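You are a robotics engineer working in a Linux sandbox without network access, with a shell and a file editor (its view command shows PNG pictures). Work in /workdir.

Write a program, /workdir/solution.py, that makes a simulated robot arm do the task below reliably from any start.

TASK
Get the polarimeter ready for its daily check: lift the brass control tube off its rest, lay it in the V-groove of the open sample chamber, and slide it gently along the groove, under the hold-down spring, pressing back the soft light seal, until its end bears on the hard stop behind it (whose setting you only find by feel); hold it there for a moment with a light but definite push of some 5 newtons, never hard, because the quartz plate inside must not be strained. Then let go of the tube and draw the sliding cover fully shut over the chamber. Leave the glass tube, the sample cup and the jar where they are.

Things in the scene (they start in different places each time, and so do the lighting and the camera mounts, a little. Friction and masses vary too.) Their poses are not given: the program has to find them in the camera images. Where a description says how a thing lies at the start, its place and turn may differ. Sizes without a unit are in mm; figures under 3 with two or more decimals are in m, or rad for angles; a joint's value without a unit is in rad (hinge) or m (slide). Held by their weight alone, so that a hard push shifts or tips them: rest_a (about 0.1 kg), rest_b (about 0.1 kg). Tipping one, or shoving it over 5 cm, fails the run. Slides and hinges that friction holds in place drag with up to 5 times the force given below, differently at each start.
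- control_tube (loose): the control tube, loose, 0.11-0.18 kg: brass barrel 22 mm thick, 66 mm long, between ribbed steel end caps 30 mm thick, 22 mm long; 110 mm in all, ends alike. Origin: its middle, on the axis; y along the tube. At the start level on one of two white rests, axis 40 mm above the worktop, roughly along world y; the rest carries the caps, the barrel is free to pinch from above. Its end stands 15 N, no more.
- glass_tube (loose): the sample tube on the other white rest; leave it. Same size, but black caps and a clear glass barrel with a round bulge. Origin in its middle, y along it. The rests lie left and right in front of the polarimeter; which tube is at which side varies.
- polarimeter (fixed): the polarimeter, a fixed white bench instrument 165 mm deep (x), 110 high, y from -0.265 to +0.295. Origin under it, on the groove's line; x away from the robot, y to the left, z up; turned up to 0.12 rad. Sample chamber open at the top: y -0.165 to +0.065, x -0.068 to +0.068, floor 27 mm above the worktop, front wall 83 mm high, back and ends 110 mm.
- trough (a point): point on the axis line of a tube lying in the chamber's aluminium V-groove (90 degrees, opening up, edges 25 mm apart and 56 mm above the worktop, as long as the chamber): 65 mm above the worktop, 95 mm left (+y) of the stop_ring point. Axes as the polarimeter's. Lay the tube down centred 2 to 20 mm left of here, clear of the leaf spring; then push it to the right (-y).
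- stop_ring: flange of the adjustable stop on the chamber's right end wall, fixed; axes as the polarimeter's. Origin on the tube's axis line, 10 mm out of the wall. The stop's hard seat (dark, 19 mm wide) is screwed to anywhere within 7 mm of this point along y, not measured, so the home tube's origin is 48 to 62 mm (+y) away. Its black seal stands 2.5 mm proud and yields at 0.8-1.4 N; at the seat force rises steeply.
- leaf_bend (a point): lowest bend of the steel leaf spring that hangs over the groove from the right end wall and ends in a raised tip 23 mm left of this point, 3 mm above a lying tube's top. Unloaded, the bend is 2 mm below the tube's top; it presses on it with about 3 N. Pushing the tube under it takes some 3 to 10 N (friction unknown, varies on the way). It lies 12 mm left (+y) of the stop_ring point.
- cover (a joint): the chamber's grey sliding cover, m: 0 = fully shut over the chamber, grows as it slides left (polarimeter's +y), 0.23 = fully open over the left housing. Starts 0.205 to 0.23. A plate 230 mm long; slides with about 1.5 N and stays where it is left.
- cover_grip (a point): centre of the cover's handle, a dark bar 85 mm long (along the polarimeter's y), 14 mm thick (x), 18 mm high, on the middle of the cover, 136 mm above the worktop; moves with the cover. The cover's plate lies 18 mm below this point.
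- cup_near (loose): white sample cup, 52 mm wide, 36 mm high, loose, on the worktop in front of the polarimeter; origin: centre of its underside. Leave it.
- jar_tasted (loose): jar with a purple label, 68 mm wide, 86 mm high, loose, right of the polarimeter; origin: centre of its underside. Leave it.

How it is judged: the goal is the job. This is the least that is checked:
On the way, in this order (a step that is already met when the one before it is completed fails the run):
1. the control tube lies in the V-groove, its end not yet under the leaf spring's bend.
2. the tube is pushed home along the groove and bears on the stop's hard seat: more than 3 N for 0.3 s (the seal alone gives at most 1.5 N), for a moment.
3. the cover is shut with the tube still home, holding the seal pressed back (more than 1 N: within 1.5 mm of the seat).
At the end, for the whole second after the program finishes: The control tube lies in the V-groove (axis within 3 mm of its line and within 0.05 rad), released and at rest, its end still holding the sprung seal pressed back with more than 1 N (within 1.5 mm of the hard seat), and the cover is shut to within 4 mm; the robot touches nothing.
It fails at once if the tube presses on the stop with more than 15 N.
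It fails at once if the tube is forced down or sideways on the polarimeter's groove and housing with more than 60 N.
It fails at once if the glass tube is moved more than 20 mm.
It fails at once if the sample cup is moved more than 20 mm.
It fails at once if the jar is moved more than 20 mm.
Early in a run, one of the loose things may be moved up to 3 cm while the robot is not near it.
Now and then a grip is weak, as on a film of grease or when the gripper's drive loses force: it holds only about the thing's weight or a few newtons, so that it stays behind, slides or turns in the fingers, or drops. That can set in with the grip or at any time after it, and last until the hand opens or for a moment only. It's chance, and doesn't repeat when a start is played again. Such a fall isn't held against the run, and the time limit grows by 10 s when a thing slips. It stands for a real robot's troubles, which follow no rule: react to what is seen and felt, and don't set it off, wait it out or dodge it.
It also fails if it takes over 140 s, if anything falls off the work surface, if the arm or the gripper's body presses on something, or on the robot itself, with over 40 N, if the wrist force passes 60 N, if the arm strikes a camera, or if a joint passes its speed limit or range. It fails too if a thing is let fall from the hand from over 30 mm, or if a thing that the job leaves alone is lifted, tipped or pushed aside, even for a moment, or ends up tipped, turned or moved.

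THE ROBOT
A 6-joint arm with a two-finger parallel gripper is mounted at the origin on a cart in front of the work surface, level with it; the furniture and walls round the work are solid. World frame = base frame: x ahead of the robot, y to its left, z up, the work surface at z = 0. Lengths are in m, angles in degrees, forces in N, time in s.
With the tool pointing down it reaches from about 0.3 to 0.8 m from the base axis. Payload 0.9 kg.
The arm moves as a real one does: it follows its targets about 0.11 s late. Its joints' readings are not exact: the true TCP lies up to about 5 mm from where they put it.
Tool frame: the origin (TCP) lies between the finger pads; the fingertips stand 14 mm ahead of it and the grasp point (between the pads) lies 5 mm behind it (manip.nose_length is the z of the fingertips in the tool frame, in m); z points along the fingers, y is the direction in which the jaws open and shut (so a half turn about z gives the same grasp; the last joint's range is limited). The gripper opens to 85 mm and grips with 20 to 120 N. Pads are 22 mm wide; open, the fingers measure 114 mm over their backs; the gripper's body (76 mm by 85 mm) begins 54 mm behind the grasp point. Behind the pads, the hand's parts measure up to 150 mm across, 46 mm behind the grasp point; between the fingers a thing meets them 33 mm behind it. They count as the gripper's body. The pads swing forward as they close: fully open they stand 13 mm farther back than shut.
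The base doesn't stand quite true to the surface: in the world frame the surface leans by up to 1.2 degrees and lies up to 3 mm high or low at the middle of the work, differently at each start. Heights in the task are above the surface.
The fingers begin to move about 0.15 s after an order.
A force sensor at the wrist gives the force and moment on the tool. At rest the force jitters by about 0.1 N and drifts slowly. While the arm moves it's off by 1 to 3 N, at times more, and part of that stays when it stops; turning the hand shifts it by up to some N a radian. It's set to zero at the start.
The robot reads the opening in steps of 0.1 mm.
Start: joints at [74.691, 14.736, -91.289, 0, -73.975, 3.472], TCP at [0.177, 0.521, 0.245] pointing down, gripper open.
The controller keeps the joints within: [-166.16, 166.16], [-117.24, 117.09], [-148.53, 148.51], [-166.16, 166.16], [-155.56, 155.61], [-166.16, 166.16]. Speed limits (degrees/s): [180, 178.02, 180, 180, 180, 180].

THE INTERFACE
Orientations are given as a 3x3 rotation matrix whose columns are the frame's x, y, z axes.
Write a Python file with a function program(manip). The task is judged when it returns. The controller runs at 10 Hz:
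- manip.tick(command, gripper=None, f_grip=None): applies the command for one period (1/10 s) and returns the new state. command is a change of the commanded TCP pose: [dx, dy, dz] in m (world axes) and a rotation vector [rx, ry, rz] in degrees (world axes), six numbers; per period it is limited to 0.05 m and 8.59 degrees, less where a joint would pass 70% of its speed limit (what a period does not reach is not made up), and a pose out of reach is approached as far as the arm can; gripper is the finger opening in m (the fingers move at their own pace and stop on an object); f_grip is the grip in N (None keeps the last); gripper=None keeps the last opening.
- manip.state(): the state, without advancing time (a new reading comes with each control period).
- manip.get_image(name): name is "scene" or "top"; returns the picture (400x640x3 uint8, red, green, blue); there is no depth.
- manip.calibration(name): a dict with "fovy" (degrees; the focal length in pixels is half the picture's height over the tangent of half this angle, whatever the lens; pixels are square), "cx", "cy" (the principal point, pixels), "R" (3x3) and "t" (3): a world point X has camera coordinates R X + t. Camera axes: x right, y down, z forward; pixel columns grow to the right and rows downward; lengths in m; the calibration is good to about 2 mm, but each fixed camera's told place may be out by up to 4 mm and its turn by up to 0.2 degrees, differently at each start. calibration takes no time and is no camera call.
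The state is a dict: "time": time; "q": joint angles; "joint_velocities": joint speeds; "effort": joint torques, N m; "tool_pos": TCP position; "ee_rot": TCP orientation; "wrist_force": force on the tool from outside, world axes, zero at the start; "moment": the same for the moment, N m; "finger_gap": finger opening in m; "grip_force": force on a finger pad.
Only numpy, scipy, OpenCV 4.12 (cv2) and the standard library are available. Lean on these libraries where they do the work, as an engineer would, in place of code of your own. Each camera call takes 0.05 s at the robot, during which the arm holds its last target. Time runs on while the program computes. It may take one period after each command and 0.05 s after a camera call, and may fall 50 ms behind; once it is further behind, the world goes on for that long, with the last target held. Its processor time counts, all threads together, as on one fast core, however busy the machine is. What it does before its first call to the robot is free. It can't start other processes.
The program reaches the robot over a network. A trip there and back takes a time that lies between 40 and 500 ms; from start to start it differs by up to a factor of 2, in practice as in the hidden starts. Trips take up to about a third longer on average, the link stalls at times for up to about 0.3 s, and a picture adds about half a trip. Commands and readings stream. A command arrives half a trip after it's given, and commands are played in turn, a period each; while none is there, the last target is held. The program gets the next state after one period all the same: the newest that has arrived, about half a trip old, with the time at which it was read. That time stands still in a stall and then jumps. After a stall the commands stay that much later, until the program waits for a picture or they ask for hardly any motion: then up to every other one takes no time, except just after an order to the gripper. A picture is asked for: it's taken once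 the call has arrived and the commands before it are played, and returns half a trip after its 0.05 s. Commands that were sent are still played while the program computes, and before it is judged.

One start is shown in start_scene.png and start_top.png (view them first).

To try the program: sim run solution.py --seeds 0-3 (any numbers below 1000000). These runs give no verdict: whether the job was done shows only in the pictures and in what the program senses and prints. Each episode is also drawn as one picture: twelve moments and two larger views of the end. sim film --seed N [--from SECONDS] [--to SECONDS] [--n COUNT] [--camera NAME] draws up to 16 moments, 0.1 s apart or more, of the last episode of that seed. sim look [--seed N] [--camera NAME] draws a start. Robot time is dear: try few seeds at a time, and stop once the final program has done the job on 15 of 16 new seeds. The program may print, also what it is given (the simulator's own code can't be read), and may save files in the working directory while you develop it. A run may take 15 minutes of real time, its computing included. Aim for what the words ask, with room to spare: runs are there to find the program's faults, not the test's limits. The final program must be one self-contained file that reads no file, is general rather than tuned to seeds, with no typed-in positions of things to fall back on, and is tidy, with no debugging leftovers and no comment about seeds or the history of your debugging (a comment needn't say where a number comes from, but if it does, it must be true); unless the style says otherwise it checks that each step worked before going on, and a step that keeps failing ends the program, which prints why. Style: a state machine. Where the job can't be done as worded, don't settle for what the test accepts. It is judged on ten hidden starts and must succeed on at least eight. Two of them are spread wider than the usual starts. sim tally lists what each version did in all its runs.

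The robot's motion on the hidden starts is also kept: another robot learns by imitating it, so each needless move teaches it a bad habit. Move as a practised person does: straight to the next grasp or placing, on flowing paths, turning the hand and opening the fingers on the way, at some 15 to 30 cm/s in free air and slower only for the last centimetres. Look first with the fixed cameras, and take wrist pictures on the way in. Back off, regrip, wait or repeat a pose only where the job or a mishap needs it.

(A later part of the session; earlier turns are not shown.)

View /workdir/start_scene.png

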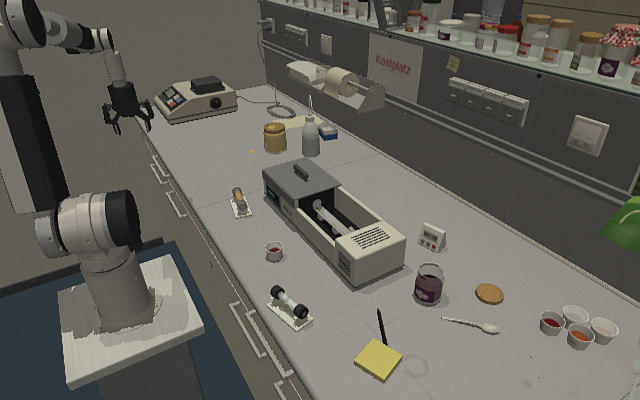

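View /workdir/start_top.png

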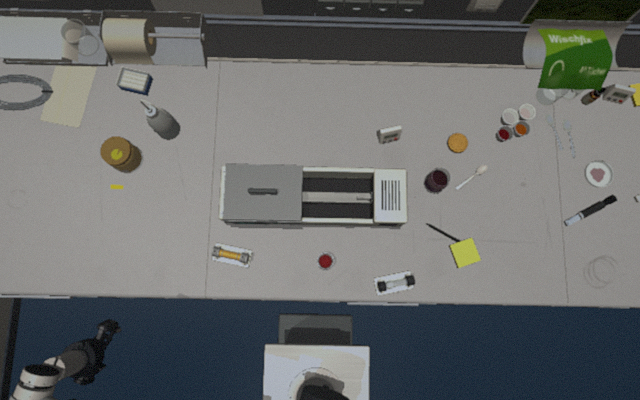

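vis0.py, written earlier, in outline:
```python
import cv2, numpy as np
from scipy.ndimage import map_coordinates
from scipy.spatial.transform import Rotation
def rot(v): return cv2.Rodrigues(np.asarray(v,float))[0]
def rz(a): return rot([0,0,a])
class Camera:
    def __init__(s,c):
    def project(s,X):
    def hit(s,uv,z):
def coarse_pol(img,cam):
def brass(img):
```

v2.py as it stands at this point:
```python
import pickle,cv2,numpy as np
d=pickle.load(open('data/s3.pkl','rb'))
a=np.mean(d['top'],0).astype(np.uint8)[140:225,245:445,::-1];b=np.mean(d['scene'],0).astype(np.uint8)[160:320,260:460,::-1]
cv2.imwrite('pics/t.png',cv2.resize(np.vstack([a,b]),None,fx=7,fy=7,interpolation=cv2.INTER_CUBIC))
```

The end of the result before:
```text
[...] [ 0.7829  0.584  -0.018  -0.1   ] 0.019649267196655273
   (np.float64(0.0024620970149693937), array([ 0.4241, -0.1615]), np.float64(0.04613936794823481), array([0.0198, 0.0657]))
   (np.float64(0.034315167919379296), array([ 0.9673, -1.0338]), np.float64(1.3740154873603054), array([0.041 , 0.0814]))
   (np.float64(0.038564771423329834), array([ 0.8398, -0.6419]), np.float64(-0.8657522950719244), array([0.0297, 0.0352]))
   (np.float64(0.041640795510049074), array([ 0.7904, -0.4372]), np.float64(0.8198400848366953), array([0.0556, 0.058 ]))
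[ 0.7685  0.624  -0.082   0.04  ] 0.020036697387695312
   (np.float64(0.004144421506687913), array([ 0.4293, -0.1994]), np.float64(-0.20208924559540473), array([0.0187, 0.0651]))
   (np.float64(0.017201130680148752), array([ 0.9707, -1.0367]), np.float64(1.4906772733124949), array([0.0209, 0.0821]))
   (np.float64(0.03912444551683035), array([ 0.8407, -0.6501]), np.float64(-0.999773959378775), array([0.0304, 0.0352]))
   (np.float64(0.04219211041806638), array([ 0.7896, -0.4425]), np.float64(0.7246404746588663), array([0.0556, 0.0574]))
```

```bash
cd /workdir; sed '/^if __name__/,$d' vis0.py > exp1.py; cat >> exp1.py <<'E'
import pickle
DOWN=np.array([[0,1,0],[1,0,0],[0,0,-1.]])
class Arm:
    def __init__(s,m):
        s.m=m;s.s=m.state();s.p=s.s['tool_pos'].copy();s.R=s.s['ee_rot'].copy();s.log=[];s.tag='';s.pics=[]
    def step(s,p=None,R=None,g=None,f=None):
        p=s.p if p is None else np.array(p);R=s.R if R is None else R
        s.s=s.m.tick(np.r_[p-s.p,np.degrees(Rotation.from_matrix(R@s.R.T).as_rotvec())],g,f);s.p,s.R=p,R
        s.log.append(dict(s.s,cmd=p.copy(),tag=s.tag));return s.s['wrist_force']
    def go(s,p,R=None,v=.2,g=None):
        p0,R0=s.p,s.R;w=np.zeros(3) if R is None else Rotation.from_matrix(R@R0.T).as_rotvec()
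        n=max(4,int(np.linalg.norm(p-p0)/v*10)+1)
        for i in range(1,n+1):
            u=i/n;u=u*u*(3-2*u);s.step(p0+u*(p-p0),rot(u*w)@R0,g);g=None
    def wait(s,n,g=None,f=None):
        for i in range(n):s.step(g=g,f=f);g=None
    def pic(s):
        for n in('scene','top'):s.pics.append((s.tag,n,s.m.get_image(n),s.m.state(),s.p.copy()))
def program(m):
    a=Arm(m);cal={n:m.calibration(n) for n in('top','scene')};cam=Camera(cal['top'])
    try:
        a.tag='start';a.pic();img=a.pics[1][2]
        _,px,py,pyaw=coarse_pol(img,cam);_,t,tyaw,_=coarse_tube(img,cam)[0]
        P=lambda x,y,z:np.array([px,py,0])+rz(pyaw)@[x,y,z]
        a.tag='hover';a.go(np.r_[t,.16],rz(tyaw)@DOWN);a.go(np.r_[t,.07],v=.1);a.pic()
        a.tag='low';a.go(np.r_[t,.049],v=.05);a.pic()
        a.tag='half';a.wait(8,.05);a.pic()
        a.tag='close';a.wait(12,0,30);a.pic()
        a.tag='lift';a.go(np.r_[t,.15],v=.1);a.tag='carry';a.go(P(0,-.049,.15),rz(pyaw)@DOWN,v=.15);a.go(P(0,-.049,.086),v=.07);a.wait(8);a.pic()
        a.tag='lower';F0=a.s['wrist_force']
        for i in range(100):
            if (a.step(a.p-[0,0,.0003])-F0)[2]>3:break
        a.tag='rest';a.wait(15);a.pic()
        a.tag='up'
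        for i in range(60):
            F=a.s['wrist_force']-F0
            a.step(a.p+np.clip(np.r_[F[0],0,F[2]-1.5]*1e-5,-1e-4,1e-4))
        a.tag='push';F1=a.s['wrist_force'];ax=rz(pyaw)[:,1]
        for i in range(400):
            F=a.s['wrist_force']-F0
            a.step(a.p-ax*(.001 if i<20 else .00015)+np.clip(np.r_[F[0],0,F[2]-1.5]*1e-5,-1e-4,1e-4))
            if (a.s['wrist_force']-F1)@ax>11:break
        a.tag='hold';a.wait(30);a.pic()
        a.tag='open';a.wait(10,.045);a.go(a.p+[0,0,.1]);a.pic()
    finally:
        pickle.dump(dict(log=a.log,pics=a.pics,cal=cal),open('/workdir/data/e1.pkl','wb'))
E
sim run exp1.py --seeds 2
cat > pl.py <<'E'
import pickle,sys,numpy as np
np.set_printoptions(precision=2,suppress=True,linewidth=200,floatmode='fixed',sign=' ')
d=pickle.load(open(sys.argv[1],'rb'));k=int(sys.argv[2]);tags=sys.argv[3:]
for i,l in enumerate(d['log']):
    if i%k==0 and (not tags or l['tag'] in tags):print(i,l['tag'],'%.2f'%l['time'],l['cmd']*1e3,l['tool_pos']*1e3,l['wrist_force'],l['moment'],'%.1f %.1f'%(l['finger_gap']*1e3,l['grip_force']))
E
python3 pl.py data/e1.pkl 3
```

```text
seed 2: ran (44.35 s)
  peaks (forces smoothed over 0.04 s; joint_speed as a share of its limit): {'wrist_N': 15.6, 'joint_speed': 0.31}
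seed 2 drawn, picture: /workdir/pics/film_5_2.png
1 run
0 hover 1.33 [ 177.50  518.98  244.55] [ 176.97  520.45  244.73] [ 0.01 -0.08  0.02] [-0.00 -0.00 -0.00] 85.4 0.0
3 hover 1.63 [ 185.01  498.26  241.97] [ 176.97  520.45  244.73] [-0.00 -0.04  0.09] [-0.01  0.00  0.00] 85.4 0.0
6 hover 1.94 [ 200.16  456.46  236.78] [ 177.27  518.00  245.15] [-0.83  0.35 -0.09] [ 0.02  0.02 -0.00] 85.4 0.0
9 hover 2.25 [ 221.37  397.93  229.51] [ 187.06  492.49  241.85] [-0.87 -0.17  0.24] [ 0.01  0.00  0.00] 85.4 0.0
12 hover 2.48 [ 247.06  327.04  220.70] [ 198.92  460.08  238.20] [ 0.21 -1.66 -0.32] [-0.10 -0.03 -0.00] 85.4 0.0
15 hover 2.87 [ 275.65  248.16  210.90] [ 222.79  394.60  229.72] [-0.66  0.62  0.18] [ 0.01  0.01  0.00] 85.4 0.0
18 hover 3.16 [ 305.55  165.64  200.65] [ 244.74  333.87  222.06] [ 0.26 -0.61  0.75] [ 0.01  0.01  0.00] 85.4 0.0
21 hover 3.44 [ 335.19   83.85  190.49] [ 271.69  260.11  213.25] [-0.45  0.78  1.05] [ 0.00  0.01 -0.01] 85.4 0.0
24 hover 3.73 [ 362.99    7.15  180.96] [ 300.77  180.32  203.46] [-0.49 -0.92 -0.15] [ 0.00  0.00 -0.00] 85.4 0.0
27 hover 4.04 [387.36 -60.10 172.60] [ 331.75   96.00  194.66] [ 2.22 -0.62 -0.82] [-0.00  0.01  0.01] 85.4 0.0
30 hover 4.27 [ 406.73 -113.54  165.96] [ 350.37   36.37  185.44] [ 1.01  0.46 -0.19] [-0.01  0.01  0.01] 85.4 0.0
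33 hover 4.62 [ 419.51 -148.80  161.58] [380.64 -47.36 175.22] [-0.25 -0.99  0.98] [ 0.01 -0.01 -0.00] 85.4 0.0
36 hover 4.96 [ 424.12 -161.53  160.00] [ 402.82 -108.99  167.63] [-0.74 -0.35 -0.71] [-0.02 -0.00 -0.01] 85.4 0.0
39 hover 5.27 [ 424.12 -161.53  140.56] [ 416.46 -144.67  163.26] [ 0.34  0.25  0.32] [ 0.01  0.00  0.01] 85.4 0.0
42 hover 5.56 [ 424.12 -161.53  101.68] [ 423.44 -160.62  160.53] [-0.47  0.28  0.22] [-0.01  0.00  0.00] 85.4 0.0
45 hover 5.86 [ 424.12 -161.53   72.52] [ 426.47 -161.94  148.04] [-0.34 -1.21  0.55] [ 0.01 -0.00  0.01] 85.4 0.0
48 low 7.68 [ 424.12 -161.53   62.61] [ 424.02 -161.14   70.30] [ 0.01 -0.08  0.11] [ 0.01  0.00 -0.00] 85.4 0.0
51 low 8.01 [ 424.12 -161.53   49.00] [ 424.02 -161.14   70.29] [ 0.01  0.07  0.13] [ 0.01  0.00 -0.00] 85.4 0.0
54 half 9.83 [ 424.12 -161.53   49.00] [ 423.94 -161.29   49.24] [-3.64  0.09  2.26] [ 0.04  0.45 -0.00] 85.4 1.9
57 half 10.17 [ 424.12 -161.53   49.00] [ 424.29 -161.39   49.27] [ 0.41 -0.34  0.14] [-0.00 -0.02 -0.00] 83.1 0.0
60 close 11.94 [ 424.12 -161.53   49.00] [ 424.74 -161.53   49.26] [ 0.07 -0.14  0.02] [ 0.01  0.00  0.00] 49.9 0.0
63 close 12.22 [ 424.12 -161.53   49.00] [ 424.73 -161.53   49.26] [ 0.08 -0.13 -0.05] [ 0.01  0.01  0.00] 49.9 0.0
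66 close 12.54 [ 424.12 -161.53   49.00] [ 424.54 -161.50   49.21] [-6.11 -1.39  2.50] [-0.12  0.93  0.00] 34.2 1.8
69 close 12.76 [ 424.12 -161.53   49.00] [ 424.70 -161.51   49.30] [-2.21  0.73  9.05] [ 0.18  0.42  0.00] 20.6 29.8
72 lift 14.68 [ 424.12 -161.53   51.35] [ 424.70 -161.51   49.30] [-2.15  0.78  8.96] [ 0.19  0.42  0.01] 20.6 29.8
75 lift 14.99 [ 424.12 -161.53   79.35] [ 424.70 -161.51   49.30] [-2.20  0.78  9.03] [ 0.19  0.42  0.01] 20.6 29.8
78 lift 15.27 [ 424.12 -161.53  119.65] [ 423.06 -161.01   53.11] [-0.53  0.08 -2.38] [ 0.02  0.01  0.00] 20.6 29.4
81 lift 15.47 [ 424.12 -161.53  147.65] [ 423.34 -161.08   74.17] [-0.68 -0.71 -1.14] [ 0.01 -0.00  0.00] 20.6 29.4
84 carry 15.84 [ 433.99 -155.49  150.00] [ 424.07 -161.26  121.14] [-0.08  0.21 -1.31] [ 0.01  0.01  0.01] 20.6 29.4
87 carry 16.18 [ 475.26 -130.25  150.00] [ 424.46 -161.36  149.24] [-0.16 -0.05 -1.73] [ 0.01  0.00  0.01] 20.6 29.4
90 carry 16.48 [527.96 -98.03 150.00] [ 438.41 -153.43  152.76] [-0.33 -0.85 -2.22] [-0.01  0.03 -0.01] 20.6 29.4
93 carry 16.79 [569.23 -72.79 150.00] [ 481.57 -126.53  151.83] [-0.83 -0.76 -1.79] [-0.00  0.01 -0.00] 20.6 29.4
96 carry 17.09 [579.11 -66.76 148.21] [533.80 -94.20 151.51] [ 0.33  1.24 -1.48] [ 0.02 -0.00  0.00] 20.6 29.4
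99 carry 17.39 [579.11 -66.76 127.47] [562.89 -76.97 151.99] [ 0.29  0.81 -1.26] [ 0.02 -0.02 -0.00] 20.6 29.4
102 carry 17.70 [579.11 -66.76  99.82] [578.79 -66.28 149.60] [-0.15 -0.10 -2.01] [ 0.03  0.03  0.00] 20.6 29.4
105 carry 17.98 [579.11 -66.76  86.00] [580.32 -66.38 135.26] [-0.25  0.40 -0.96] [ 0.00  0.01 -0.00] 20.6 29.4
108 carry 18.19 [579.11 -66.76  86.00] [579.39 -66.34 114.61] [ 0.85 -0.57 -1.60] [ 0.01  0.01  0.00] 20.6 29.4
111 carry 18.53 [579.11 -66.76  86.00] [579.03 -66.33  89.02] [ 0.23  0.56 -2.77] [ 0.02 -0.00  0.00] 20.6 29.4
114 lower 20.64 [579.11 -66.76  85.70] [579.00 -66.44  86.32] [-0.05 -0.01 -1.72] [ 0.01  0.00  0.00] 20.6 29.4
117 lower 20.88 [579.11 -66.76  84.80] [579.00 -66.44  86.32] [-0.10  0.03 -1.73] [ 0.01  0.01 -0.00] 20.6 29.4
120 lower 21.24 [579.11 -66.76  83.90] [579.18 -66.45  86.32] [-0.17  0.26 -1.75] [ 0.01  0.01 -0.00] 20.6 29.4
123 lower 21.54 [579.11 -66.76  83.00] [579.33 -66.46  85.97] [-0.01  0.05 -1.74] [ 0.01  0.01 -0.00] 20.6 29.4
126 lower 21.83 [579.11 -66.76  82.10] [579.21 -66.45  84.54] [ 0.23 -0.25 -1.69] [ 0.01  0.01  0.00] 20.6 29.4
129 lower 22.03 [579.11 -66.76  81.20] [579.21 -66.45  83.90] [ 0.20 -0.23 -1.54] [ 0.01  0.01  0.00] 20.6 29.4
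132 lower 22.38 [579.11 -66.76  80.30] [579.22 -66.46  82.95] [ 0.33 -0.15 -1.37] [ 0.00  0.00 -0.00] 20.6 29.4
135 lower 22.73 [579.11 -66.76  79.40] [579.21 -66.46  81.63] [-0.10 -0.04 -1.38] [ 0.00  0.01 -0.01] 20.6 29.4
138 rest 23.00 [579.11 -66.76  78.80] [579.31 -66.46  81.33] [-1.96  0.36  4.21] [ 0.10  0.34 -0.00] 20.6 29.9
141 rest 23.27 [579.11 -66.76  78.80] [579.36 -66.47  81.17] [-3.75  0.79 10.07] [ 0.17  0.70  0.00] 20.6 30.5
144 rest 23.63 [579.11 -66.76  78.80] [579.39 -66.46  81.09] [-5.09  0.97 13.55] [ 0.21  0.92 -0.00] 20.6 30.8
147 rest 23.90 [579.11 -66.76  78.80] [579.39 -66.47  81.09] [-5.13  1.02 13.54] [ 0.21  0.92  0.00] 20.6 30.8
150 rest 24.24 [579.11 -66.76  78.80] [579.39 -66.47  81.09] [-5.07  1.06 13.51] [ 0.21  0.92  0.00] 20.6 30.8
153 up 26.04 [579.06 -66.76  78.90] [579.39 -66.47  81.09] [-5.09  1.00 13.46] [ 0.21  0.92  0.00] 20.6 30.8
156 up 26.37 [578.90 -66.76  79.20] [579.39 -66.47  81.09] [-5.08  0.97 13.42] [ 0.22  0.92  0.00] 20.6 30.8
159 up 26.71 [578.75 -66.76  79.50] [579.39 -66.46  81.09] [-5.07  1.02 13.45] [ 0.22  0.92 -0.00] 20.6 30.8
162 up 26.99 [578.60 -66.76  79.80] [579.39 -66.47  81.09] [-5.16  1.03 13.50] [ 0.21  0.92 -0.00] 20.6 30.8
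165 up 27.30 [578.44 -66.76  80.10] [579.39 -66.47  81.09] [-5.07  0.97 13.52] [ 0.20  0.92 -0.00] 20.6 30.8
168 up 27.59 [578.30 -66.76  80.40] [579.36 -66.46  81.07] [-4.49  0.93 14.16] [ 0.21  0.78 -0.00] 20.6 30.8
171 up 27.92 [578.16 -66.76  80.70] [579.34 -66.46  81.06] [-3.84  0.94 14.83] [ 0.20  0.64  0.00] 20.6 30.9
174 up 28.19 [578.05 -66.76  81.00] [579.33 -66.47  81.05] [-3.71  0.93 14.79] [ 0.20  0.64 -0.00] 20.6 30.9
177 up 28.52 [577.93 -66.76  81.30] [579.32 -66.46  81.04] [-3.07  0.91 15.44] [ 0.21  0.51 -0.00] 20.6 30.9
180 up 28.78 [577.84 -66.76  81.60] [579.32 -66.46  81.04] [-3.05  0.95 15.45] [ 0.20  0.50 -0.00] 20.6 30.9
183 up 29.06 [577.75 -66.76  81.90] [579.32 -66.47  81.04] [-3.13  1.00 15.41] [ 0.21  0.51 -0.01] 20.6 30.9
186 up 29.42 [577.65 -66.76  82.20] [579.18 -66.46  81.05] [-1.40  0.59 12.78] [ 0.14  0.17  0.00] 20.6 30.7
189 up 29.69 [577.61 -66.76  82.50] [578.89 -66.45  80.95] [-1.64  0.39 11.49] [ 0.08  0.22  0.00] 20.6 30.6
192 up 30.02 [577.57 -66.76  82.80] [578.56 -66.43  80.84] [-1.79 -0.04  9.10] [ 0.05  0.23  0.00] 20.6 30.4
195 up 30.17 [577.51 -66.76  83.07] [578.47 -66.42  80.81] [-1.55  0.14  8.60] [ 0.04  0.22  0.01] 20.6 30.4
198 up 30.62 [577.47 -66.76  83.30] [578.23 -66.40  80.75] [-1.20  0.05  6.00] [ 0.02  0.17 -0.00] 20.6 30.1
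201 up 30.85 [577.43 -66.76  83.49] [578.12 -66.40  80.72] [-1.11  0.03  4.90] [ 0.02  0.16 -0.00] 20.6 30.0
204 up 31.17 [577.42 -66.76  83.51] [577.27 -66.34  82.28] [ 0.08 -0.22 -1.76] [ 0.01  0.00 -0.01] 20.6 29.4
207 up 31.52 [577.42 -66.76  83.46] [577.22 -66.34  83.65] [ 0.18 -0.03 -1.82] [ 0.01  0.01  0.00] 20.6 29.4
210 up 31.73 [577.42 -66.76  83.41] [577.18 -66.33  83.80] [ 0.04  0.06 -1.76] [ 0.01  0.01 -0.00] 20.6 29.4
213 push 31.97 [577.32 -67.75  83.36] [577.18 -66.34  83.79] [-0.02  0.13 -1.82] [ 0.01  0.01  0.01] 20.6 29.4
216 push 32.29 [577.03 -70.74  83.31] [577.18 -66.33  83.80] [ 0.09  0.05 -1.86] [ 0.01  0.01  0.01] 20.6 29.4
219 push 32.72 [576.73 -73.72  83.26] [577.05 -67.40  83.79] [-0.07  0.19 -1.82] [ 0.02  0.01 -0.00] 20.6 29.4
222 push 32.96 [576.43 -76.71  83.21] [576.73 -70.12  83.79] [-0.23  0.20 -1.82] [ 0.01  0.01 -0.00] 20.6 29.4
225 push 33.32 [576.12 -79.69  83.16] [576.77 -73.75  84.14] [-0.15  0.32 -1.94] [ 0.01  0.00 -0.01] 20.6 29.4
228 push 33.53 [575.82 -82.68  83.11] [576.64 -75.90  84.24] [-0.34  0.15 -1.60] [-0.00  0.00 -0.00] 20.6 29.4
231 push 33.89 [575.51 -85.66  83.06] [576.40 -79.14  84.38] [-0.42 -0.06 -1.62] [ 0.00  0.01  0.00] 20.6 29.4
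234 push 34.13 [575.38 -86.95  83.02] [576.20 -81.56  84.48] [ 0.19  0.12 -1.49] [ 0.01  0.01  0.00] 20.6 29.4
237 push 34.46 [575.34 -87.40  82.97] [575.95 -83.57  84.03] [ 1.00  4.69 -1.56] [ 0.85 -0.14  0.01] 20.6 29.4
240 push 34.73 [575.34 -87.85  82.92] [575.87 -84.20  83.71] [ 1.66 10.25 -1.75] [ 1.81 -0.29  0.01] 20.6 29.4
243 push 35.11 [575.34 -88.30  82.88] [575.85 -84.32  83.64] [ 1.79 11.14 -1.73] [ 1.98 -0.32  0.00] 20.6 29.4
246 hold 35.42 [575.34 -88.30  82.88] [575.86 -84.44  83.56] [ 1.76 12.21 -1.66] [ 2.17 -0.32  0.00] 20.6 29.4
249 hold 35.69 [575.34 -88.30  82.88] [575.87 -84.54  83.49] [ 1.93 12.93 -1.75] [ 2.31 -0.32 -0.00] 20.6 29.4
252 hold 36.01 [575.34 -88.30  82.88] [575.87 -84.54  83.48] [ 1.94 12.85 -1.64] [ 2.29 -0.31 -0.01] 20.6 29.4
255 hold 36.25 [575.34 -88.30  82.88] [575.87 -84.54  83.49] [ 1.97 12.92 -1.59] [ 2.29 -0.32 -0.01] 20.6 29.4
258 hold 36.61 [575.34 -88.30  82.88] [575.87 -84.54  83.48] [ 1.95 12.88 -1.66] [ 2.30 -0.31 -0.01] 20.6 29.4
261 hold 36.92 [575.34 -88.30  82.88] [575.87 -84.54  83.48] [ 1.93 12.86 -1.62] [ 2.29 -0.31 -0.01] 20.6 29.4
264 hold 37.17 [575.34 -88.30  82.88] [575.87 -84.54  83.49] [ 1.92 12.92 -1.63] [ 2.28 -0.31 -0.01] 20.6 29.4
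267 hold 37.51 [575.34 -88.30  82.88] [575.87 -84.54  83.49] [ 1.87 12.85 -1.66] [ 2.29 -0.31 -0.01] 20.6 29.4
270 hold 37.78 [575.34 -88.30  82.88] [575.87 -84.54  83.49] [ 1.93 12.86 -1.64] [ 2.29 -0.31 -0.01] 20.6 29.4
273 hold 38.11 [575.34 -88.30  82.88] [575.87 -84.54  83.49] [ 1.93 12.73 -1.63] [ 2.29 -0.31 -0.00] 20.6 29.4
276 open 39.86 [575.34 -88.30  82.88] [575.87 -84.54  83.48] [ 1.81 12.85 -1.62] [ 2.29 -0.31  0.00] 20.6 29.4
279 open 40.15 [575.34 -88.30  82.88] [575.87 -84.54  83.49] [ 1.89 12.78 -1.61] [ 2.30 -0.31 -0.00] 20.6 29.4
282 open 40.34 [575.34 -88.30  82.88] [575.55 -87.80  83.66] [-0.01 -0.04 -0.13] [ 0.00  0.02  0.00] 43.6 0.0
285 open 40.67 [575.34 -88.30 108.80] [575.50 -88.49  83.71] [ 0.08  0.17  0.03] [ 0.00  0.01  0.00] 45.0 0.0
288 open 41.05 [575.34 -88.30 175.47] [575.39 -88.56  83.39] [ 0.02  0.23 -0.17] [ 0.00  0.01  0.00] 45.0 0.0
```

```bash
cd /workdir; cat > v3.py <<'E'
import pickle,sys
from vis0 import *
d=pickle.load(open(sys.argv[1],'rb'));out={'scene':[],'top':[]}
for tag,n,img,s,p in d['pics']:
    cam=Camera(d['cal'][n]);u,v=cam.project(s['tool_pos']+[0,0,.03]).astype(int)
    im=cv2.copyMakeBorder(img,50,50,50,50,0)[v+5:v+95,u+5:u+95,::-1];im=cv2.resize(im,None,fx=5,fy=5,interpolation=cv2.INTER_CUBIC)
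    q=(cam.project(s['tool_pos'])-[u-45,v-45]+.5)*5;cv2.circle(im,tuple(q.astype(int)),2,(0,0,255),-1);cv2.putText(im,tag,(5,15),0,.6,(0,255,0));out[n].append(im)
    print(tag,n,s['time'],s['tool_pos'],p)
r=[]
for n in out:
    L=out[n][:8];r+=[np.hstack(L[:4]),np.hstack(L[4:])]
cv2.imwrite('pics/t.png',np.vstack(r))
E
python3 v3.py data/e1.pkl
```

View /workdir/pics/t.png

```text
start scene 0.5083 [0.17697554 0.52044763 0.24473313] [0.17697171 0.52045091 0.24473094]
start top 1.2333 [0.17697551 0.5204509  0.24473155] [0.17697171 0.52045091 0.24473094]
hover scene 6.7083 [ 0.4242533  -0.16120769  0.07046235] [ 0.424117   -0.16152717  0.07      ]
hover top 7.5167 [ 0.42425424 -0.16120841  0.07044407] [ 0.424117   -0.16152717  0.07      ]
low scene 8.7167 [ 0.42386243 -0.16131416  0.04926026] [ 0.424117   -0.16152717  0.049     ]
low top 9.575 [ 0.42392764 -0.16128786  0.04924362] [ 0.424117   -0.16152717  0.049     ]
half scene 11.0333 [ 0.42473736 -0.16152477  0.04925882] [ 0.424117   -0.16152717  0.049     ]
half top 11.8583 [ 0.4247375  -0.16152231  0.04926054] [ 0.424117   -0.16152717  0.049     ]
close scene 13.8417 [ 0.42469895 -0.16151072  0.04929987] [ 0.424117   -0.16152717  0.049     ]
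close top 14.55 [ 0.42470142 -0.16151647  0.04930162] [ 0.424117   -0.16152717  0.049     ]
carry scene 19.7 [ 0.57924061 -0.06634051  0.08648061] [ 0.57910816 -0.0667552   0.086     ]
carry top 20.5417 [ 0.57899814 -0.06643672  0.08632011] [ 0.57910816 -0.0667552   0.086     ]
rest scene 25.1917 [ 0.57939221 -0.06646827  0.081093  ] [ 0.57910816 -0.0667552   0.0788    ]
rest top 25.9417 [ 0.57938971 -0.06646692  0.08108859] [ 0.57910816 -0.0667552   0.0788    ]
hold scene 38.8 [ 0.57587374 -0.0845395   0.08348573] [ 0.57534444 -0.08829704  0.0828754 ]
hold top 39.5333 [ 0.57587144 -0.08453927  0.0834851 ] [ 0.57534444 -0.08829704  0.0828754 ]
open scene 42.125 [ 0.57546762 -0.08865894  0.18344421] [ 0.57534444 -0.08829704  0.1828754 ]
open top 42.825 [ 0.57544574 -0.08858755  0.18344317] [ 0.57534444 -0.08829704  0.1828754 ]
```

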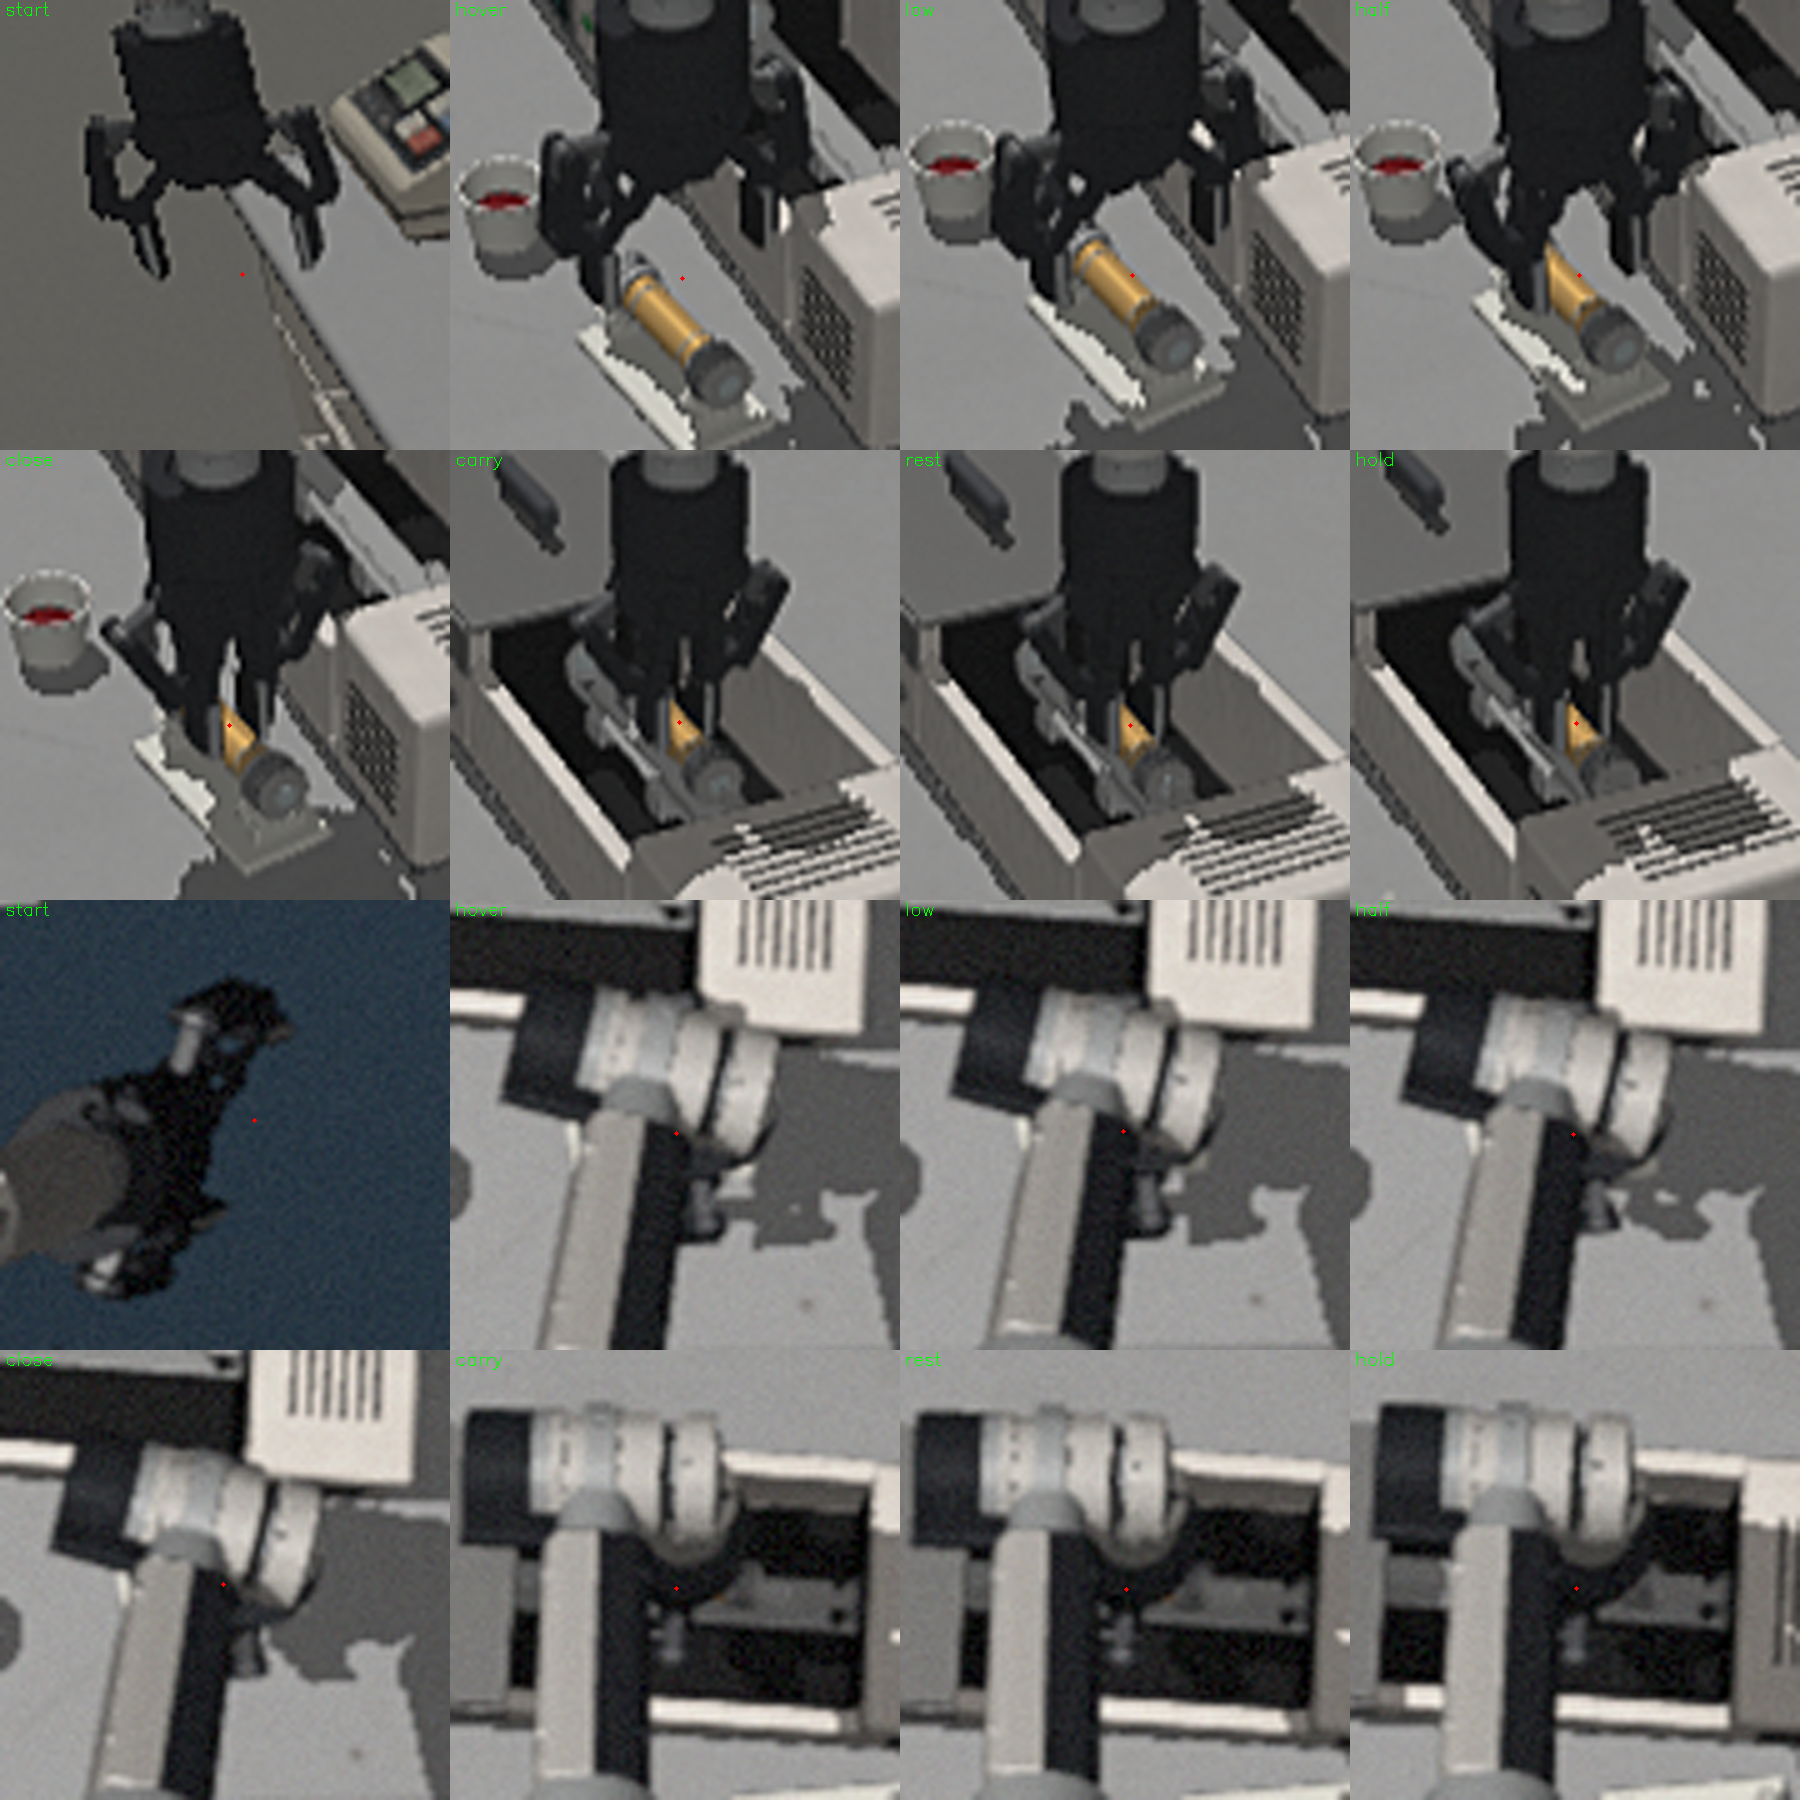

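```bash
cd /workdir; python3 -c "
import pickle,numpy as np
np.set_printoptions(precision=3,suppress=True,linewidth=220,floatmode='fixed',sign=' ')
d=pickle.load(open('data/e1.pkl','rb'))
for i,l in enumerate(d['log']):
    if 118<i<146 or (180<i<250 and i%2==0) or 62<i<70:print(i,'%.2f'%l['time'],l['cmd']*1e3,l['tool_pos']*1e3,l['q'],l['effort'][:5],l['wrist_force'].round(1),'%.1f'%(1e3*l['finger_gap']))
"; python3 -c "import matplotlib"
```

```text
63 12.22 [ 424.117 -161.527   49.000] [ 424.734 -161.526   49.257] [ -16.663   16.781 -116.927    0.093  -46.204 -109.815] [  0.411 -24.516   7.132   0.566   0.795] [ 0.100 -0.100 -0.000] 49.9
64 12.34 [ 424.117 -161.527   49.000] [ 424.734 -161.523   49.259] [ -16.662   16.781 -116.927    0.093  -46.205 -109.816] [  0.356 -24.525   7.173   0.574   0.799] [ 0.100 -0.100 -0.000] 49.9
65 12.44 [ 424.117 -161.527   49.000] [ 424.736 -161.526   49.259] [ -16.663   16.781 -116.927    0.093  -46.204 -109.816] [  0.369 -24.538   7.175   0.657   0.849] [ 0.200 -0.100 -0.100] 48.6
66 12.54 [ 424.117 -161.527   49.000] [ 424.537 -161.498   49.211] [ -16.666   16.779 -116.938    0.092  -46.221 -109.816] [  0.346 -24.446   7.351   0.623   0.852] [-6.100 -1.400  2.500] 34.2
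67 12.64 [ 424.117 -161.527   49.000] [ 424.709 -161.514   49.313] [ -16.662   16.774 -116.928    0.093  -46.214 -109.816] [  0.349 -24.409   7.324   0.575   0.889] [-1.500  0.400  8.200] 20.6
68 12.66 [ 424.117 -161.527   49.000] [ 424.703 -161.517   49.299] [ -16.663   16.776 -116.927    0.093  -46.215 -109.816] [  0.372 -24.354   7.352   0.648   0.888] [-2.200  0.900  9.500] 20.6
69 12.76 [ 424.117 -161.527   49.000] [ 424.700 -161.515   49.300] [ -16.663   16.775 -116.927    0.093  -46.214 -109.816] [  0.451 -24.506   7.286   0.571   0.908] [-2.200  0.700  9.100] 20.6
119 21.02 [579.108 -66.755  84.200] [579.003 -66.440  86.325] [ -3.300  28.196 -94.729   0.069 -57.102 -87.621] [  1.000 -22.601   7.642  -1.554   0.878] [-0.000  0.000 -1.700] 20.6
120 21.24 [579.108 -66.755  83.900] [579.178 -66.451  86.324] [ -3.300  28.195 -94.729   0.070 -57.067 -87.621] [  0.886 -20.461   7.287  -1.615   0.894] [-0.200  0.300 -1.700] 20.6
121 21.35 [579.108 -66.755  83.600] [579.355 -66.464  86.324] [ -3.300  28.196 -94.729   0.070 -57.032 -87.621] [  0.855 -18.440   7.178  -1.470   0.936] [-0.100  0.100 -1.700] 20.6
122 21.45 [579.108 -66.755  83.300] [579.414 -66.464  86.237] [ -3.300  28.196 -94.742   0.070 -56.998 -87.622] [  0.705 -16.160   7.473  -1.487   0.849] [-0.200 -0.000 -1.800] 20.6
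123 21.54 [579.108 -66.755  83.000] [579.326 -66.457  85.970] [ -3.300  28.209 -94.761   0.070 -56.971 -87.621] [  0.681 -16.012   7.592  -1.467   0.936] [-0.000  0.100 -1.700] 20.6
124 21.64 [579.108 -66.755  82.700] [579.270 -66.455  85.406] [ -3.300  28.260 -94.768   0.070 -56.937 -87.621] [  0.582 -16.721   7.577  -1.448   0.966] [-0.100  0.000 -1.700] 20.6
125 21.73 [579.108 -66.755  82.400] [579.220 -66.450  84.934] [ -3.300  28.302 -94.775   0.070 -56.907 -87.621] [  0.512 -16.792   7.565  -1.435   0.913] [-0.000 -0.000 -1.400] 20.6
126 21.83 [579.108 -66.755  82.100] [579.210 -66.452  84.544] [ -3.300  28.335 -94.782   0.070 -56.875 -87.622] [  0.436 -16.667   7.585  -1.385   0.945] [ 0.200 -0.300 -1.700] 20.6
127 21.93 [579.108 -66.755  81.800] [579.215 -66.453  84.217] [ -3.300  28.362 -94.790   0.070 -56.841 -87.621] [  0.331 -16.664   7.546  -1.324   0.898] [ 0.100 -0.200 -1.600] 20.6
128 22.03 [579.108 -66.755  81.500] [579.214 -66.452  83.902] [ -3.300  28.387 -94.799   0.070 -56.809 -87.621] [  0.290 -16.675   7.592  -1.427   0.860] [ 0.200 -0.200 -1.500] 20.6
129 22.03 [579.108 -66.755  81.200] [579.214 -66.452  83.902] [ -3.300  28.387 -94.799   0.070 -56.809 -87.621] [  0.290 -16.675   7.592  -1.427   0.860] [ 0.200 -0.200 -1.500] 20.6
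130 22.10 [579.108 -66.755  80.900] [579.215 -66.454  83.695] [ -3.300  28.404 -94.806   0.069 -56.787 -87.622] [  0.229 -16.671   7.502  -1.367   0.906] [ 0.100 -0.200 -1.600] 20.6
131 22.20 [579.108 -66.755  80.600] [579.212 -66.454  83.387] [ -3.300  28.428 -94.815   0.069 -56.755 -87.621] [  0.239 -16.867   7.550  -1.283   0.968] [ 0.000 -0.100 -1.500] 20.6
132 22.38 [579.108 -66.755  80.300] [579.224 -66.456  82.948] [ -3.300  28.462 -94.829   0.070 -56.705 -87.621] [  0.027 -16.570   7.472  -1.235   0.937] [ 0.300 -0.100 -1.400] 20.6
133 22.51 [579.108 -66.755  80.000] [579.238 -66.455  82.353] [ -3.300  28.507 -94.848   0.070 -56.637 -87.621] [ -0.232 -16.819   7.620  -1.226   0.893] [ 0.100 -0.100 -1.600] 20.6
134 22.61 [579.108 -66.755  79.700] [579.174 -66.456  81.927] [ -3.300  28.540 -94.862   0.070 -56.603 -87.622] [ -0.178 -16.812   7.561  -1.124   0.941] [ 0.000 -0.400 -1.600] 20.6
135 22.73 [579.108 -66.755  79.400] [579.212 -66.456  81.626] [ -3.300  28.564 -94.871   0.070 -56.564 -87.621] [ -0.238 -16.666   7.496  -1.171   0.876] [-0.100 -0.000 -1.400] 20.6
136 22.83 [579.108 -66.755  79.100] [579.249 -66.453  81.453] [ -3.300  28.580 -94.872   0.070 -56.543 -87.621] [ -0.412 -15.829   7.165  -1.158   1.095] [-0.600  0.200  0.400] 20.6
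137 22.93 [579.108 -66.755  78.800] [579.284 -66.455  81.381] [ -3.300  28.588 -94.871   0.069 -56.534 -87.621] [ -0.478 -14.656   6.757  -1.158   1.303] [-1.200  0.200  2.400] 20.6
138 23.00 [579.108 -66.755  78.800] [579.306 -66.457  81.330] [ -3.300  28.594 -94.870   0.069 -56.528 -87.621] [ -0.546 -13.817   6.417  -1.115   1.442] [-2.000  0.400  4.200] 20.6
139 23.10 [579.108 -66.755  78.800] [579.332 -66.460  81.250] [ -3.300  28.603 -94.868   0.069 -56.520 -87.621] [ -0.597 -12.560   5.968  -1.118   1.762] [-2.700  0.600  7.000] 20.6
140 23.18 [579.108 -66.755  78.800] [579.347 -66.458  81.208] [ -3.299  28.607 -94.867   0.069 -56.515 -87.621] [ -0.629 -11.651   5.774  -1.115   1.918] [-3.200  0.700  8.600] 20.6
141 23.27 [579.108 -66.755  78.800] [579.359 -66.465  81.171] [ -3.300  28.612 -94.866   0.069 -56.512 -87.621] [ -0.609 -10.863   5.576  -1.109   2.090] [-3.800  0.800 10.100] 20.6
142 23.37 [579.108 -66.755  78.800] [579.373 -66.463  81.128] [ -3.299  28.616 -94.866   0.068 -56.508 -87.621] [-0.619 -9.947  5.355 -1.070  2.296] [-4.400  1.000 12.200] 20.6
143 23.54 [579.108 -66.755  78.800] [579.390 -66.463  81.092] [ -3.299  28.621 -94.865   0.068 -56.504 -87.621] [-0.658 -9.390  5.090 -1.109  2.477] [-5.100  1.000 13.500] 20.6
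144 23.63 [579.108 -66.755  78.800] [579.390 -66.464  81.092] [ -3.299  28.621 -94.865   0.068 -56.504 -87.622] [-0.602 -9.480  5.130 -1.099  2.449] [-5.100  1.000 13.600] 20.6
145 23.73 [579.108 -66.755  78.800] [579.393 -66.468  81.093] [ -3.300  28.621 -94.865   0.068 -56.503 -87.621] [-0.586 -9.407  5.181 -1.087  2.517] [-5.000  1.100 13.500] 20.6
182 28.96 [577.778 -66.755  81.800] [579.316 -66.462  81.036] [ -3.299  28.619 -94.876   0.067 -56.498 -87.621] [ -0.779 -27.005   2.347  -1.086   1.111] [-3.100  0.900 15.500] 20.6
184 29.18 [577.715 -66.755  82.000] [579.317 -66.463  81.037] [ -3.299  28.619 -94.876   0.067 -56.498 -87.621] [ -0.812 -28.398   2.134  -1.124   0.948] [-3.100  1.000 15.500] 20.6
186 29.42 [577.653 -66.755  82.200] [579.177 -66.456  81.050] [ -3.299  28.602 -94.899   0.067 -56.494 -87.622] [ -0.807 -28.720   2.853  -1.088   0.856] [-1.400  0.600 12.800] 20.6
188 29.59 [577.627 -66.755  82.400] [579.036 -66.452  81.009] [ -3.300  28.595 -94.916   0.067 -56.494 -87.621] [ -0.845 -29.312   3.158  -1.152   0.694] [-1.400  0.400 11.800] 20.6
190 29.82 [577.596 -66.755  82.600] [578.839 -66.439  80.935] [ -3.300  28.587 -94.939   0.067 -56.494 -87.621] [ -0.881 -29.800   3.496  -1.184   0.569] [-1.500  0.400 11.000] 20.6
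192 30.02 [577.566 -66.755  82.799] [578.561 -66.426  80.839] [ -3.300  28.574 -94.972   0.067 -56.494 -87.622] [ -0.831 -30.913   4.289  -1.036   0.407] [-1.800 -0.000  9.100] 20.6
194 30.08 [577.531 -66.755  82.982] [578.505 -66.423  80.816] [ -3.300  28.572 -94.979   0.067 -56.494 -87.622] [ -0.929 -31.090   4.454  -1.122   0.344] [-1.700  0.100  9.000] 20.6
196 30.27 [577.498 -66.755  83.160] [578.452 -66.420  80.818] [ -3.300  28.567 -94.986   0.068 -56.494 -87.621] [ -0.860 -31.709   4.635  -1.145   0.202] [-1.300  0.100  7.800] 20.6
198 30.62 [577.470 -66.755  83.303] [578.227 -66.404  80.747] [ -3.300  28.556 -95.014   0.068 -56.493 -87.621] [ -0.871 -32.762   5.295  -1.123   0.013] [-1.200  0.100  6.000] 20.6
200 30.63 [577.444 -66.755  83.425] [578.221 -66.405  80.744] [ -3.300  28.555 -95.015   0.068 -56.493 -87.621] [ -0.978 -32.712   5.322  -1.113  -0.028] [-1.300  0.000  5.900] 20.6
202 30.95 [577.419 -66.755  83.535] [577.770 -66.372  80.719] [ -3.300  28.517 -95.076   0.070 -56.491 -87.621] [ -1.173 -36.968   7.186  -1.146  -0.736] [-0.300 -0.300 -0.600] 20.6
204 31.17 [577.416 -66.755  83.511] [577.272 -66.339  82.279] [ -3.300  28.328 -95.129   0.070 -56.612 -87.629] [ -1.642 -36.866   8.250  -1.009  -0.909] [ 0.100 -0.200 -1.800] 20.6
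206 31.39 [577.417 -66.755  83.479] [577.252 -66.341  83.442] [ -3.300  28.213 -95.129   0.070 -56.688 -87.629] [ -2.062 -36.862   9.234  -0.955  -0.885] [ 0.100  0.000 -1.800] 20.6
208 31.62 [577.419 -66.755  83.445] [577.190 -66.337  83.734] [ -3.300  28.184 -95.129   0.070 -56.719 -87.629] [ -2.587 -36.961  10.173  -0.916  -0.884] [ 0.000 -0.000 -1.800] 20.6
210 31.73 [577.421 -66.755  83.410] [577.184 -66.334  83.796] [ -3.300  28.179 -95.128   0.070 -56.725 -87.630] [ -2.881 -36.958  10.585  -0.882  -0.918] [ 0.000  0.100 -1.800] 20.6
212 31.87 [577.422 -66.755  83.377] [577.177 -66.337  83.797] [ -3.300  28.178 -95.129   0.069 -56.726 -87.630] [ -3.096 -36.836  11.157  -0.923  -0.852] [ 0.100  0.100 -1.800] 20.6
214 32.19 [577.222 -68.745  83.343] [577.176 -66.331  83.794] [ -3.300  28.179 -95.129   0.070 -56.726 -87.630] [ -3.837 -36.562  12.421  -0.742  -0.861] [ 0.200  0.100 -1.900] 20.6
216 32.29 [577.026 -70.735  83.307] [577.176 -66.334  83.795] [ -3.300  28.179 -95.129   0.070 -56.726 -87.630] [ -3.980 -36.469  12.789  -0.759  -0.847] [ 0.100  0.100 -1.900] 20.6
218 32.62 [576.828 -72.725  83.273] [577.162 -66.467  83.795] [ -3.313  28.179 -95.129   0.070 -56.726 -87.669] [ -6.311 -35.890  14.090  -0.709  -0.728] [ 0.000  0.100 -1.800] 20.6
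220 32.83 [576.627 -74.715  83.239] [576.904 -68.668  83.793] [ -3.532  28.179 -95.129   0.070 -56.726 -87.861] [ -5.451 -34.818  15.078  -0.668  -0.650] [-0.100  0.300 -1.700] 20.6
222 32.96 [576.426 -76.705  83.207] [576.727 -70.122  83.792] [ -3.676  28.179 -95.129   0.070 -56.726 -87.993] [ -5.459 -33.992  15.807  -0.576  -0.600] [-0.200  0.200 -1.800] 20.6
224 33.07 [576.223 -78.695  83.173] [576.590 -71.227  83.790] [ -3.786  28.179 -95.129   0.070 -56.726 -88.100] [ -5.407 -33.183  16.497  -0.581  -0.613] [-0.200 -0.100 -1.700] 20.6
226 33.40 [576.020 -80.685  83.138] [576.721 -74.575  84.186] [ -4.115  28.178 -95.071   0.070 -56.726 -88.429] [ -5.425 -29.764  16.076  -0.517  -0.504] [-0.100  0.100 -1.800] 20.6
228 33.53 [575.817 -82.675  83.107] [576.637 -75.904  84.244] [ -4.246  28.179 -95.062   0.070 -56.726 -88.560] [ -5.300 -28.128  16.187  -0.467  -0.401] [-0.300  0.200 -1.600] 20.6
230 33.71 [575.613 -84.665  83.077] [576.540 -77.304  84.306] [ -4.384  28.179 -95.053   0.070 -56.726 -88.702] [ -5.679 -25.709  16.142  -0.414  -0.361] [-0.100 -0.100 -1.600] 20.6
232 34.01 [575.408 -86.655  83.047] [576.300 -80.311  84.427] [ -4.682  28.179 -95.035   0.070 -56.726 -88.996] [ -5.393 -20.600  16.190  -0.321  -0.262] [ 0.000 -0.000 -1.700] 20.6
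234 34.13 [575.381 -86.954  83.017] [576.203 -81.560  84.483] [ -4.806  28.178 -95.027   0.070 -56.726 -89.119] [ -5.534 -18.219  16.223  -0.327  -0.253] [ 0.200  0.100 -1.500] 20.6
236 34.36 [575.356 -87.252  82.986] [576.026 -83.305  84.358] [ -4.980  28.200 -95.012   0.074 -56.725 -89.308] [ -7.196 -16.422  16.005  -0.291  -0.135] [ 0.300  2.700 -1.700] 20.6
238 34.61 [575.339 -87.551  82.956] [575.895 -83.993  83.785] [ -5.124  28.266 -94.981   0.252 -56.724 -89.538] [-10.659 -16.399  15.679  -1.623  -0.183] [ 1.500  8.800 -1.700] 20.6
240 34.73 [575.341 -87.849  82.923] [575.872 -84.195  83.714] [ -5.173  28.274 -94.973   0.321 -56.724 -89.617] [-11.209 -16.431  15.677  -1.986  -0.124] [ 1.700 10.200 -1.800] 20.6
242 34.99 [575.344 -88.148  82.890] [575.854 -84.279  83.664] [ -5.190  28.280 -94.970   0.339 -56.724 -89.661] [-11.786 -16.364  15.721  -2.169  -0.183] [ 1.600 10.900 -1.600] 20.6
244 35.21 [575.344 -88.297  82.875] [575.851 -84.362  83.621] [ -5.209  28.285 -94.965   0.365 -56.724 -89.692] [-12.186 -16.304  15.670  -2.354  -0.200] [ 1.800 11.500 -1.700] 20.6
246 35.42 [575.344 -88.297  82.875] [575.859 -84.439  83.555] [ -5.228  28.295 -94.959   0.392 -56.724 -89.721] [-12.631 -16.392  15.724  -2.591  -0.068] [ 1.800 12.200 -1.700] 20.6
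248 35.55 [575.344 -88.297  82.875] [575.865 -84.486  83.525] [ -5.239  28.300 -94.954   0.407 -56.724 -89.739] [-12.954 -16.370  15.680  -2.624  -0.111] [ 1.800 12.600 -1.700] 20.6
Traceback (most recent call last):
  File "<string>", line 1, in <module>
    import matplotlib
ModuleNotFoundError: No module named 'matplotlib'
```

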